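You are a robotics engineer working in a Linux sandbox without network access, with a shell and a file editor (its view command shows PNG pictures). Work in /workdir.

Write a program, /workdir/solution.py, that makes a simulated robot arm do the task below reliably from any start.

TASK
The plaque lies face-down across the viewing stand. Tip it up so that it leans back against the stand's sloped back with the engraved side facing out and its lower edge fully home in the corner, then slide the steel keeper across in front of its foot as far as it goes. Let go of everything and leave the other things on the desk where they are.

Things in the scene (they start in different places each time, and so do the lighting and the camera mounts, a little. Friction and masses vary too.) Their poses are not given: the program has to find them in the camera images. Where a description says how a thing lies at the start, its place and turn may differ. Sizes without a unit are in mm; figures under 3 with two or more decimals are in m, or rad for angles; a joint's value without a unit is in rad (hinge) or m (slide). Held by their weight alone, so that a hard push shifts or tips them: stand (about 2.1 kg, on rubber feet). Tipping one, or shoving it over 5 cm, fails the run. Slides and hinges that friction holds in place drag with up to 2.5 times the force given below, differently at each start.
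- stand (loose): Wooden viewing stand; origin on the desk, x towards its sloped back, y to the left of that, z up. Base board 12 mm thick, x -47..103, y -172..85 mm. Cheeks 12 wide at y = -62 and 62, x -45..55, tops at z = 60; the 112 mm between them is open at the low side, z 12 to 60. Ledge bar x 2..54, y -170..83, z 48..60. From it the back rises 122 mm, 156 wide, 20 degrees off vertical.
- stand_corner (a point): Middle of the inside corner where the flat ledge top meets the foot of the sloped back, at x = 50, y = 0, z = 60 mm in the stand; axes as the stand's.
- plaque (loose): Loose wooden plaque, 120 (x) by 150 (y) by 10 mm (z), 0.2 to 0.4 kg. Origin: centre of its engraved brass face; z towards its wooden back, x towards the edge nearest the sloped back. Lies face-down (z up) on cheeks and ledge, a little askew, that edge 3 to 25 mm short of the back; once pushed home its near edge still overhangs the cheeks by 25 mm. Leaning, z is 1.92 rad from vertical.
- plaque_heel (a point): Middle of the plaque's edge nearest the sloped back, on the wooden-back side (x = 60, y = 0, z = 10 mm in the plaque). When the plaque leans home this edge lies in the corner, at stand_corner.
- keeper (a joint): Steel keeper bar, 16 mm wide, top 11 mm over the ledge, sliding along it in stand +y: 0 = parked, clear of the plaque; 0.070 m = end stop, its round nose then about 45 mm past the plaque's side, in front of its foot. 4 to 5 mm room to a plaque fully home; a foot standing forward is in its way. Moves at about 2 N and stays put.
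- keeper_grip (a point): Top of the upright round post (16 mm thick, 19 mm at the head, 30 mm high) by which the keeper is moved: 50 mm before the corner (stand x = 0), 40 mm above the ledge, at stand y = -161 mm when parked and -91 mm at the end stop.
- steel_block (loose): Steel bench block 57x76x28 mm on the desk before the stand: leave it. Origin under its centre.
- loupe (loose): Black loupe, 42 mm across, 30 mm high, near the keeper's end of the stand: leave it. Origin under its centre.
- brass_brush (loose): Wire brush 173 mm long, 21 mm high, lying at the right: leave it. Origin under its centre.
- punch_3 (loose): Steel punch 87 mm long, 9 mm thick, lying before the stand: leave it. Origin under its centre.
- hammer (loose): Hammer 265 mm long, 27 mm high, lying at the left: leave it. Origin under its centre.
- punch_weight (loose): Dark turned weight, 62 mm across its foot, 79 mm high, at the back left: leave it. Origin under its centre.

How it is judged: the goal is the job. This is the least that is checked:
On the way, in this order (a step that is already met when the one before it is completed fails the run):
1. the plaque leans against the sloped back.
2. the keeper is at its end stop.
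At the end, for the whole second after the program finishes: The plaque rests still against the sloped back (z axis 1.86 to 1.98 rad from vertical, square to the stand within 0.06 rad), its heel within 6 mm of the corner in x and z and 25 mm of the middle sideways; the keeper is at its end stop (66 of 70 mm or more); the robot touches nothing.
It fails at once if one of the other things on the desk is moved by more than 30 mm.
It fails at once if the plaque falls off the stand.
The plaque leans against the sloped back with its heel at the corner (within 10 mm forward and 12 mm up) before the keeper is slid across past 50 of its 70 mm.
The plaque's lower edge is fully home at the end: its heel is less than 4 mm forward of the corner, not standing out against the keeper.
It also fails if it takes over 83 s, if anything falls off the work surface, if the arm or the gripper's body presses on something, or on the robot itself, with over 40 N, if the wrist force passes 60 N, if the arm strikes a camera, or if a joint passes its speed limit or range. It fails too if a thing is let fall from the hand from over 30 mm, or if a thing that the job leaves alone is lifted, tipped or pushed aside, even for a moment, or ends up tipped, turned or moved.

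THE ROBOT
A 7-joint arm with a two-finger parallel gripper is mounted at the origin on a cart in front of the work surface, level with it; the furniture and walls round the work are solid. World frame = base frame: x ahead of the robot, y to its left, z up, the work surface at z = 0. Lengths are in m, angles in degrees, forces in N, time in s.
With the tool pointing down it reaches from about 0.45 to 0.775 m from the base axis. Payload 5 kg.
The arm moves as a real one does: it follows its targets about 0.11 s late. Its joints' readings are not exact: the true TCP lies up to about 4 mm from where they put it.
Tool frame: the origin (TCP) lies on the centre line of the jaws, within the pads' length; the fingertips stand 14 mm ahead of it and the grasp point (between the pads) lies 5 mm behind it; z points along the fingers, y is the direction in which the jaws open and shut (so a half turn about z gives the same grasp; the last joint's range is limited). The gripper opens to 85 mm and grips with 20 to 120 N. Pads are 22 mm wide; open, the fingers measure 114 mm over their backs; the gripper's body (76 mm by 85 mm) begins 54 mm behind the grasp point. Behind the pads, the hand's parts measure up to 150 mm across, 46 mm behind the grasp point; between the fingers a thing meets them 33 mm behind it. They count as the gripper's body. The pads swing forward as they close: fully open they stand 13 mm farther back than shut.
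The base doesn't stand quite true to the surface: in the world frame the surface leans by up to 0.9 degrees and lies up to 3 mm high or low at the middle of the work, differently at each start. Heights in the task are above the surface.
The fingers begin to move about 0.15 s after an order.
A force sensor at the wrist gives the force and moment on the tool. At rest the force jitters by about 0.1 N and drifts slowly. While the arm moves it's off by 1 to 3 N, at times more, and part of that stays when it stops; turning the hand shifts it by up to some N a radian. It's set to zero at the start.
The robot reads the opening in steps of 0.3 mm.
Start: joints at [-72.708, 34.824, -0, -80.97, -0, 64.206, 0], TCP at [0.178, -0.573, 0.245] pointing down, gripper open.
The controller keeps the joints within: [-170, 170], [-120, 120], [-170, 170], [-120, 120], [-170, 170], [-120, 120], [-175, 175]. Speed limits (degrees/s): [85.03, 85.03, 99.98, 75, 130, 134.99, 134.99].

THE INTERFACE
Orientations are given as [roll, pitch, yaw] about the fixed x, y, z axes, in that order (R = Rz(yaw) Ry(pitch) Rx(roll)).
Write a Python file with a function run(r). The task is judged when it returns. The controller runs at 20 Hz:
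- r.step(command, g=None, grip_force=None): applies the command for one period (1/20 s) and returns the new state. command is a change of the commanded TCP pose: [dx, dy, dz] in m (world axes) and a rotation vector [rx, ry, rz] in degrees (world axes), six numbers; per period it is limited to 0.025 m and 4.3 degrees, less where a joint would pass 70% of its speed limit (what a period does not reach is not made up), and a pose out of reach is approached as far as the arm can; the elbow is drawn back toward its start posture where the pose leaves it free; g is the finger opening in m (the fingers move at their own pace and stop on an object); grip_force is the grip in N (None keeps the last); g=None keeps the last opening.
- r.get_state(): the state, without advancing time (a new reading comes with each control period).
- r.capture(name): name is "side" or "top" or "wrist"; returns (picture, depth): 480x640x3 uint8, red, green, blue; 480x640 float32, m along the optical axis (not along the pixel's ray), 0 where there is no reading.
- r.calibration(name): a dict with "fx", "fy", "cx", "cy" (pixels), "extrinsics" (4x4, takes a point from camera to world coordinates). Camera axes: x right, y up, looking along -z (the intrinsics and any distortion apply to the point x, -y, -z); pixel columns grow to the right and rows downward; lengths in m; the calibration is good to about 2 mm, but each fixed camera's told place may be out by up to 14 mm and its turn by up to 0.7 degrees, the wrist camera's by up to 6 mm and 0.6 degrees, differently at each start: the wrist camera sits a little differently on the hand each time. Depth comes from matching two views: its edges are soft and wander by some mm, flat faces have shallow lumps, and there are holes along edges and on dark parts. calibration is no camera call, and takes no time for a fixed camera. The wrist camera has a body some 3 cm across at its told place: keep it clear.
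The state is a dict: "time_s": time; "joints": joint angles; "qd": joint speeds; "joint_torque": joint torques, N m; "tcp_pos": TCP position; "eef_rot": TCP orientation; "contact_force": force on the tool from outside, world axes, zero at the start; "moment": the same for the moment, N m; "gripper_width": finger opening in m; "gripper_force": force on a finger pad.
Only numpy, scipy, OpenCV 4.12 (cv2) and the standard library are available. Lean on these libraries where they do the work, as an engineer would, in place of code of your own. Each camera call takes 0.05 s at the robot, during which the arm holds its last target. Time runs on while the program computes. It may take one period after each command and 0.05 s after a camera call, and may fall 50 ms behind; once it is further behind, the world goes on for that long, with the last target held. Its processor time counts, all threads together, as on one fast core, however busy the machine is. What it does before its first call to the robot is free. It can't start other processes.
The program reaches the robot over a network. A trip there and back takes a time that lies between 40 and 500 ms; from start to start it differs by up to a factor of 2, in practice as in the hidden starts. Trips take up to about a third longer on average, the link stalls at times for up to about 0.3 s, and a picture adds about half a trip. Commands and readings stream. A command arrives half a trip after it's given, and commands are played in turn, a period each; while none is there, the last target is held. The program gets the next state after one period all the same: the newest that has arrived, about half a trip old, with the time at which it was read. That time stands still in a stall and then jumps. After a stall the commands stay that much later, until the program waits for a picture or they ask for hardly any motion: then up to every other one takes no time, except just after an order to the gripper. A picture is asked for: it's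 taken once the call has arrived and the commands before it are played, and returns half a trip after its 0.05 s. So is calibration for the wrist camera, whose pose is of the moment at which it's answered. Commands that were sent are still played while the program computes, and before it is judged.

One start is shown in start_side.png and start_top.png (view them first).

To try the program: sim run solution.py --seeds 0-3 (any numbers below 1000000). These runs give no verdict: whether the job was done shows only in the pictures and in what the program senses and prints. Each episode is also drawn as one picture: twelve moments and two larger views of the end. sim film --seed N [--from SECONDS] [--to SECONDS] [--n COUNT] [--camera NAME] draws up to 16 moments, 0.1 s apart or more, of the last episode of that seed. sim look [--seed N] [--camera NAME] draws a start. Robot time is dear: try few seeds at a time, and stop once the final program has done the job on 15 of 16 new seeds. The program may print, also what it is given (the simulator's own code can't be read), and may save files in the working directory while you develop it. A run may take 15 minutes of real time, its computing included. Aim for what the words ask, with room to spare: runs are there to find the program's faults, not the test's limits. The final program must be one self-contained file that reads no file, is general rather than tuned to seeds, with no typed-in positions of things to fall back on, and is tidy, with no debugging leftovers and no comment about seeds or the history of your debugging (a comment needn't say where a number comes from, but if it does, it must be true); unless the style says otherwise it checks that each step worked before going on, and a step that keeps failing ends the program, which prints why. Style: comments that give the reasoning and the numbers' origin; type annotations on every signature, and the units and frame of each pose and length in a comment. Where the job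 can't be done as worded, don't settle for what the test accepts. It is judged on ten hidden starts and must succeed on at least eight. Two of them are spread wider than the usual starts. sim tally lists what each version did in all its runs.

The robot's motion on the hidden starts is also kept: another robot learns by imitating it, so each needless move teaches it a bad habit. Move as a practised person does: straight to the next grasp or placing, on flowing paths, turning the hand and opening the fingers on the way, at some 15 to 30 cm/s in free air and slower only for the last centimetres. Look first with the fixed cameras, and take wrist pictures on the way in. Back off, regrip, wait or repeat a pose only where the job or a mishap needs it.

View /workdir/start_side.png

View /workdir/start_top.png

```bash
cd /workdir; ls -la; sim --help; sim run --help; sim look --help; sim film --help; nproc; python3 -c "import matplotlib; print(matplotlib.__version__)"
```

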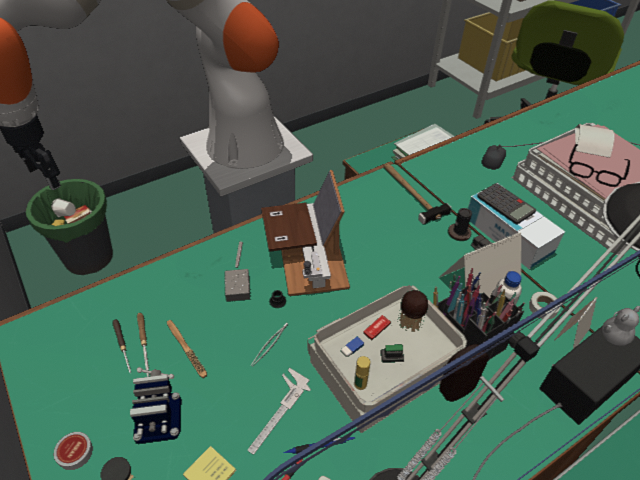

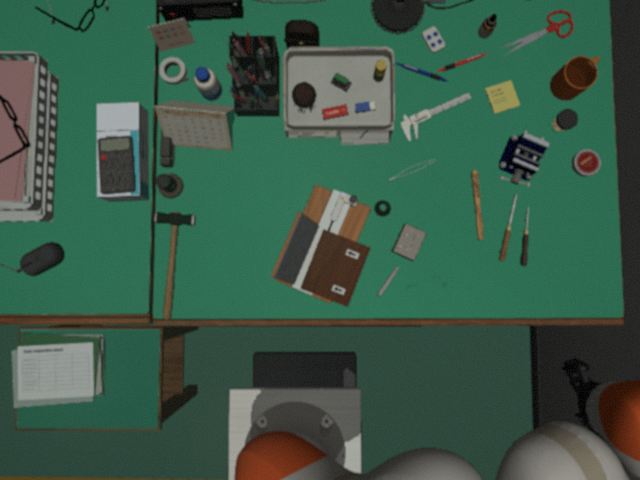

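```text
total 900
drwxr-xr-x  3 agent agent   4096 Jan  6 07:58 .
drwxr-xr-x 23 root  root    4096 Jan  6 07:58 ..
drwxr-xr-x  2 agent agent   4096 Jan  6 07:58 pics
-rw-r--r--  1 agent agent 434704 Jan  1  1970 start_side.png
-rw-r--r--  1 agent agent 470515 Jan  1  1970 start_top.png
usage: sim [-h] {run,look,film,tally} ...

positional arguments:
  {run,look,film,tally}

options:
  -h, --help            show this help message and exit
usage: sim run [-h] [--seeds SEEDS] [--film] program

positional arguments:
  program

options:
  -h, --help     show this help message and exit
  --seeds SEEDS
  --film
usage: sim look [-h] [--seed SEED] [--camera CAMERA]

options:
  -h, --help       show this help message and exit
  --seed SEED
  --camera CAMERA
usage: sim film [-h] [--seed SEED] [--from START] [--to STOP] [--n N]
                [--camera CAMERA]

options:
  -h, --help       show this help message and exit
  --seed SEED
  --from START
  --to STOP
  --n N
  --camera CAMERA
4
Traceback (most recent call last):
  File "<string>", line 1, in <module>
    import matplotlib; print(matplotlib.__version__)
    ^^^^^^^^^^^^^^^^^
ModuleNotFoundError: No module named 'matplotlib'
```

```bash
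cd /workdir; mkdir -p data dev; cat > dev/grab.py <<'E'
import numpy as np, pickle, time, os
def run(r):
    d={}
    s=r.get_state(); print(s)
    for n in ("top","side","wrist"):
        d[n]=(r.capture(n), r.calibration(n)); print(n, r.get_state()["time_s"], d[n][1])
    d['state']=s
    k=len(os.listdir('/workdir/data'))
    pickle.dump(d,open('/workdir/data/g%d_%d.pkl'%(k,os.getpid()),'wb'))
    print(k, os.getcwd())
E
sim run dev/grab.py --seeds 0-0; ls data pics; sim look --seed 1; sim look --seed 1 --camera wrist
```

```text
seed 0: ran (1.7 s)
  peaks (forces smoothed over 0.04 s; joint_speed as a share of its limit): {'wrist_N': 0.02, 'joint_speed': 0.0}
  printed:
    {'time_s': 0.0, 'joints': array([-7.27100600e+01,  3.48234237e+01,  3.28933606e-03, -8.09697194e+01,
           -2.86681882e-07,  6.42011867e+01,  3.24952103e-03]), 'qd': array([-0.06178797, -0.02630922, -0.02127558,  0.01072046,  0.01644204,
            0.08134591,  0.00613162]), 'joint_torque': array([-1.43910013e-01, -5.80881480e+01, -4.69866357e-01,  2.39974347e+01,
           -6.46788357e-01, -1.44776928e-02,  2.88038683e-02]), 'tcp_pos': array([ 0.17836006, -0.57289476,  0.24533531]), 'eef_rot': array([-1.79998122e+02, -5.67014623e-03, -7.27106093e+01]), 'contact_force': array([0., 0., 0.]), 'moment': array([-0.00136607, -0.00088362, -0.00205479]), 'gripper_force': 0.0, 'gripper_width': 0.08552599999999999}
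    top 0.1 {'fx': 615.2794931634597, 'fy': 615.2794931634597, 'cx': 323.2658782947216, 'cy': 231.10262820762017, 'extrinsics': array([[-0.00302552,  0.99492142, -0.1006092 ,  0.40548257],
           [-0.99996907, -0.00374053, -0.00691895, -0.06128444],
           [-0.00726014,  0.10058515,  0.99490196,  1.50009043],
           [ 0.        ,  0.        ,  0.        ,  1.        ]])}
    side 0.2167 {'fx': 544.5861274785605, 'fy': 544.5861274785605, 'cx': 318.7838632558113, 'cy': 233.46350877316561, 'extrinsics': array([[ 0.56177729, -0.58892509,  0.58101077,  1.27627238],
           [ 0.82726048,  0.40568209, -0.38866713, -0.58635641],
           [-0.00680984,  0.69899162,  0.71509744,  1.02769174],
           [ 0.        ,  0.        ,  0.        ,  1.        ]])}
    wrist 0.3833 {'fx': 369.2739727405162, 'fy': 369.2739727405162, 'cx': 323.2740604177037, 'cy': 240.66541992396313, 'extrinsics': array([[-9.54704625e-01,  2.85250583e-01,  8.46828419e-02,
             2.02544681e-01],
           [-2.97555074e-01, -9.14996419e-01, -2.72474828e-01,
            -6.40628347e-01],
           [-2.39106580e-04, -2.85330788e-01,  9.58429071e-01,
             3.74325965e-01],
           [ 0.00000000e+00,  0.00000000e+00,  0.00000000e+00,
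             1.00000000e+00]])}
    0 /workdir
1 run
data:
g0_864.pkl

pics:
picture: /workdir/pics/look_1.png
picture: /workdir/pics/look_2.png
```

```bash
cd /workdir; sim run dev/grab.py --seeds 1-7 | grep -E "seed|top|side|wrist 0"; ls -t data pics; sim tally
```

View /workdir/pics/look_1.png

View /workdir/pics/look_2.png

```text
seed 1: ran (1.82 s)
    top 0.1167 {'fx': 615.2794931634597, 'fy': 615.2794931634597, 'cx': 323.2658782947216, 'cy': 231.10262820762017, 'extrinsics': array([[-1.89787934e-02,  9.97613018e-01, -6.63933157e-02,
    side 0.2667 {'fx': 544.5861274785605, 'fy': 544.5861274785605, 'cx': 318.7838632558113, 'cy': 233.46350877316561, 'extrinsics': array([[ 0.54369272, -0.60304689,  0.58372311,  1.30684855],
    wrist 0.4833 {'fx': 369.2739727405162, 'fy': 369.2739727405162, 'cx': 323.2740604177037, 'cy': 240.66541992396313, 'extrinsics': array([[-9.54704721e-01,  2.85250249e-01,  8.46828815e-02,
seed 2: ran (1.69 s)
    top 0.1 {'fx': 615.2794931634597, 'fy': 615.2794931634597, 'cx': 323.2658782947216, 'cy': 231.10262820762017, 'extrinsics': array([[-0.03054595,  0.99403454, -0.10470094,  0.38423871],
    side 0.2167 {'fx': 544.5861274785605, 'fy': 544.5861274785605, 'cx': 318.7838632558113, 'cy': 233.46350877316561, 'extrinsics': array([[ 0.57760546, -0.59137739,  0.56271194,  1.29833672],
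    wrist 0.375 {'fx': 369.2739727405162, 'fy': 369.2739727405162, 'cx': 323.2740604177037, 'cy': 240.66541992396313, 'extrinsics': array([[-9.54704655e-01,  2.85250436e-01,  8.46829957e-02,
seed 3: ran (1.83 s)
    top 0.125 {'fx': 615.2794931634597, 'fy': 615.2794931634597, 'cx': 323.2658782947216, 'cy': 231.10262820762017, 'extrinsics': array([[-0.01214995,  0.99487086, -0.10042082,  0.38001487],
    side 0.275 {'fx': 544.5861274785605, 'fy': 544.5861274785605, 'cx': 318.7838632558113, 'cy': 233.46350877316561, 'extrinsics': array([[ 0.56861172, -0.62150203,  0.53890253,  1.25978897],
    wrist 0.5 {'fx': 369.2739727405162, 'fy': 369.2739727405162, 'cx': 323.2740604177037, 'cy': 240.66541992396313, 'extrinsics': array([[-9.54704651e-01,  2.85250475e-01,  8.46829194e-02,
seed 4: ran (1.86 s)
    top 0.125 {'fx': 615.2794931634597, 'fy': 615.2794931634597, 'cx': 323.2658782947216, 'cy': 231.10262820762017, 'extrinsics': array([[-0.03803284,  0.99484962, -0.09395599,  0.41185314],
    side 0.2917 {'fx': 544.5861274785605, 'fy': 544.5861274785605, 'cx': 318.7838632558113, 'cy': 233.46350877316561, 'extrinsics': array([[ 0.52931861, -0.62092208,  0.57816743,  1.29174991],
    wrist 0.525 {'fx': 369.2739727405162, 'fy': 369.2739727405162, 'cx': 323.2740604177037, 'cy': 240.66541992396313, 'extrinsics': array([[-9.54704644e-01,  2.85250490e-01,  8.46829421e-02,
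seed 5: ran (1.75 s)
    top 0.1083 {'fx': 615.2794931634597, 'fy': 615.2794931634597, 'cx': 323.2658782947216, 'cy': 231.10262820762017, 'extrinsics': array([[-0.02519947,  0.99364377, -0.10971348,  0.37615845],
    side 0.2333 {'fx': 544.5861274785605, 'fy': 544.5861274785605, 'cx': 318.7838632558113, 'cy': 233.46350877316561, 'extrinsics': array([[ 0.57148954, -0.58160296,  0.57891079,  1.30065481],
    wrist 0.425 {'fx': 369.2739727405162, 'fy': 369.2739727405162, 'cx': 323.2740604177037, 'cy': 240.66541992396313, 'extrinsics': array([[-9.54704685e-01,  2.85250379e-01,  8.46828580e-02,
seed 6: ran (1.67 s)
    top 0.0917 {'fx': 615.2794931634597, 'fy': 615.2794931634597, 'cx': 323.2658782947216, 'cy': 231.10262820762017, 'extrinsics': array([[ 2.69573134e-02,  9.95752190e-01, -8.80390797e-02,
    side 0.2083 {'fx': 544.5861274785605, 'fy': 544.5861274785605, 'cx': 318.7838632558113, 'cy': 233.46350877316561, 'extrinsics': array([[ 0.58226349, -0.59197835,  0.55725296,  1.2868755 ],
    wrist 0.3583 {'fx': 369.2739727405162, 'fy': 369.2739727405162, 'cx': 323.2740604177037, 'cy': 240.66541992396313, 'extrinsics': array([[-9.54704658e-01,  2.85250443e-01,  8.46829376e-02,
seed 7: ran (1.71 s)
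    top 0.0917 {'fx': 615.2794931634597, 'fy': 615.2794931634597, 'cx': 323.2658782947216, 'cy': 231.10262820762017, 'extrinsics': array([[-0.01236252,  0.99497302, -0.09937734,  0.3838411 ],
    side 0.2167 {'fx': 544.5861274785605, 'fy': 544.5861274785605, 'cx': 318.7838632558113, 'cy': 233.46350877316561, 'extrinsics': array([[ 0.55489448, -0.60594375,  0.57002131,  1.26861516],
    wrist 0.3833 {'fx': 369.2739727405162, 'fy': 369.2739727405162, 'cx': 323.2740604177037, 'cy': 240.66541992396313, 'extrinsics': array([[-9.54704703e-01,  2.85250312e-01,  8.46828752e-02,
data:
g7_951.pkl
g6_948.pkl
g5_945.pkl
g4_916.pkl
g3_914.pkl
g2_913.pkl
g1_915.pkl
g0_864.pkl

pics:
look_2.png
look_1.png
version 1, dev/grab.py: 8 runs, on seeds 0-7; peak wrist force 0 N, highest fall 0 mm, largest shift of a thing to be left alone 0 mm
The program as it stands hasn't run.
```

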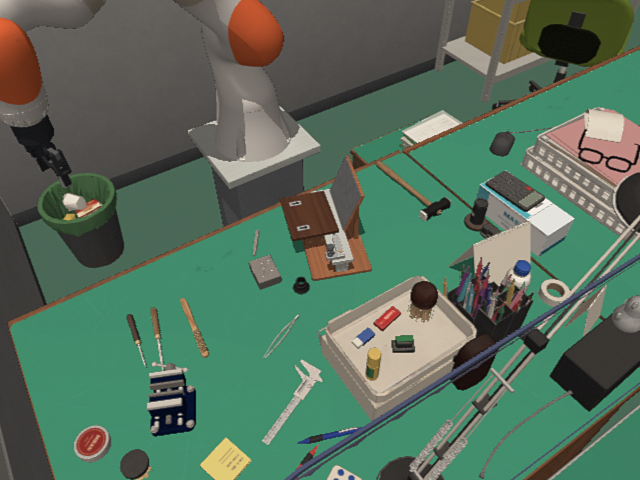

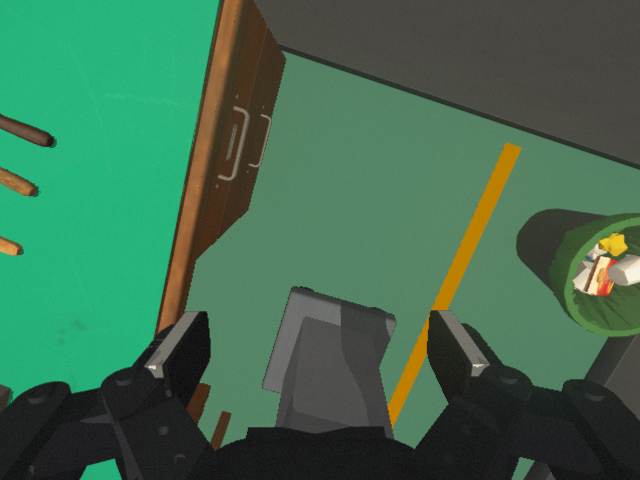

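```bash
cd /workdir; cat > dev/hm.py <<'E'
import numpy as np, pickle, glob, cv2
def cloud(dep,c):
    v,u=np.mgrid[:480,:640]
    P=np.stack([(u-c['cx'])/c['fx']*dep,-(v-c['cy'])/c['fy']*dep,-dep],-1)
    return P@c['extrinsics'][:3,:3].T+c['extrinsics'][:3,3]
if __name__=="__main__":
  rows=[];rows2=[]
  for f in sorted(glob.glob('data/g*.pkl')):
    d=pickle.load(open(f,'rb'))
    ims=[]
    for n in ('top','side'):
        (im,dep),c=d[n]; P=cloud(dep,c)
        m=(dep>0)&(P[...,0]>.35)&(P[...,0]<.8)&(abs(P[...,1])<.25)
        Q=P[m];C=im[m][:,::-1]; o=np.argsort(Q[:,2]);Q=Q[o];C=C[o]
        H=np.zeros((450,500,3),np.uint8);I=H.copy()
        col=cv2.applyColorMap(np.clip((Q[:,2]+.02)/.2*255,0,255).astype(np.uint8)[:,None],cv2.COLORMAP_TURBO)[:,0]
        r=((.8-Q[:,0])*1000).astype(int);cc=((.25-Q[:,1])*1000).astype(int)
        for a in range(3):
          for b in range(3):
            H[np.clip(r+a,0,449),np.clip(cc+b,0,499)]=col;I[np.clip(r+a,0,449),np.clip(cc+b,0,499)]=C
        ims+=[I,H]
    rows.append(np.hstack(ims))
  cv2.imwrite('pics/hm0.png',np.vstack(rows[:4]));cv2.imwrite('pics/hm1.png',np.vstack(rows[4:]))
  d=pickle.load(open(sorted(glob.glob('data/g*.pkl'))[0],'rb'))
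  print(d['wrist'][1], d['top'][1].keys())
E
python3 dev/hm.py
```

View /workdir/pics/hm0.png

View /workdir/pics/hm1.png

```text
{'fx': 369.2739727405162, 'fy': 369.2739727405162, 'cx': 323.2740604177037, 'cy': 240.66541992396313, 'extrinsics': array([[-9.54704625e-01,  2.85250583e-01,  8.46828419e-02,
         2.02544681e-01],
       [-2.97555074e-01, -9.14996419e-01, -2.72474828e-01,
        -6.40628347e-01],
       [-2.39106580e-04, -2.85330788e-01,  9.58429071e-01,
         3.74325965e-01],
       [ 0.00000000e+00,  0.00000000e+00,  0.00000000e+00,
         1.00000000e+00]])} dict_keys(['fx', 'fy', 'cx', 'cy', 'extrinsics'])
```

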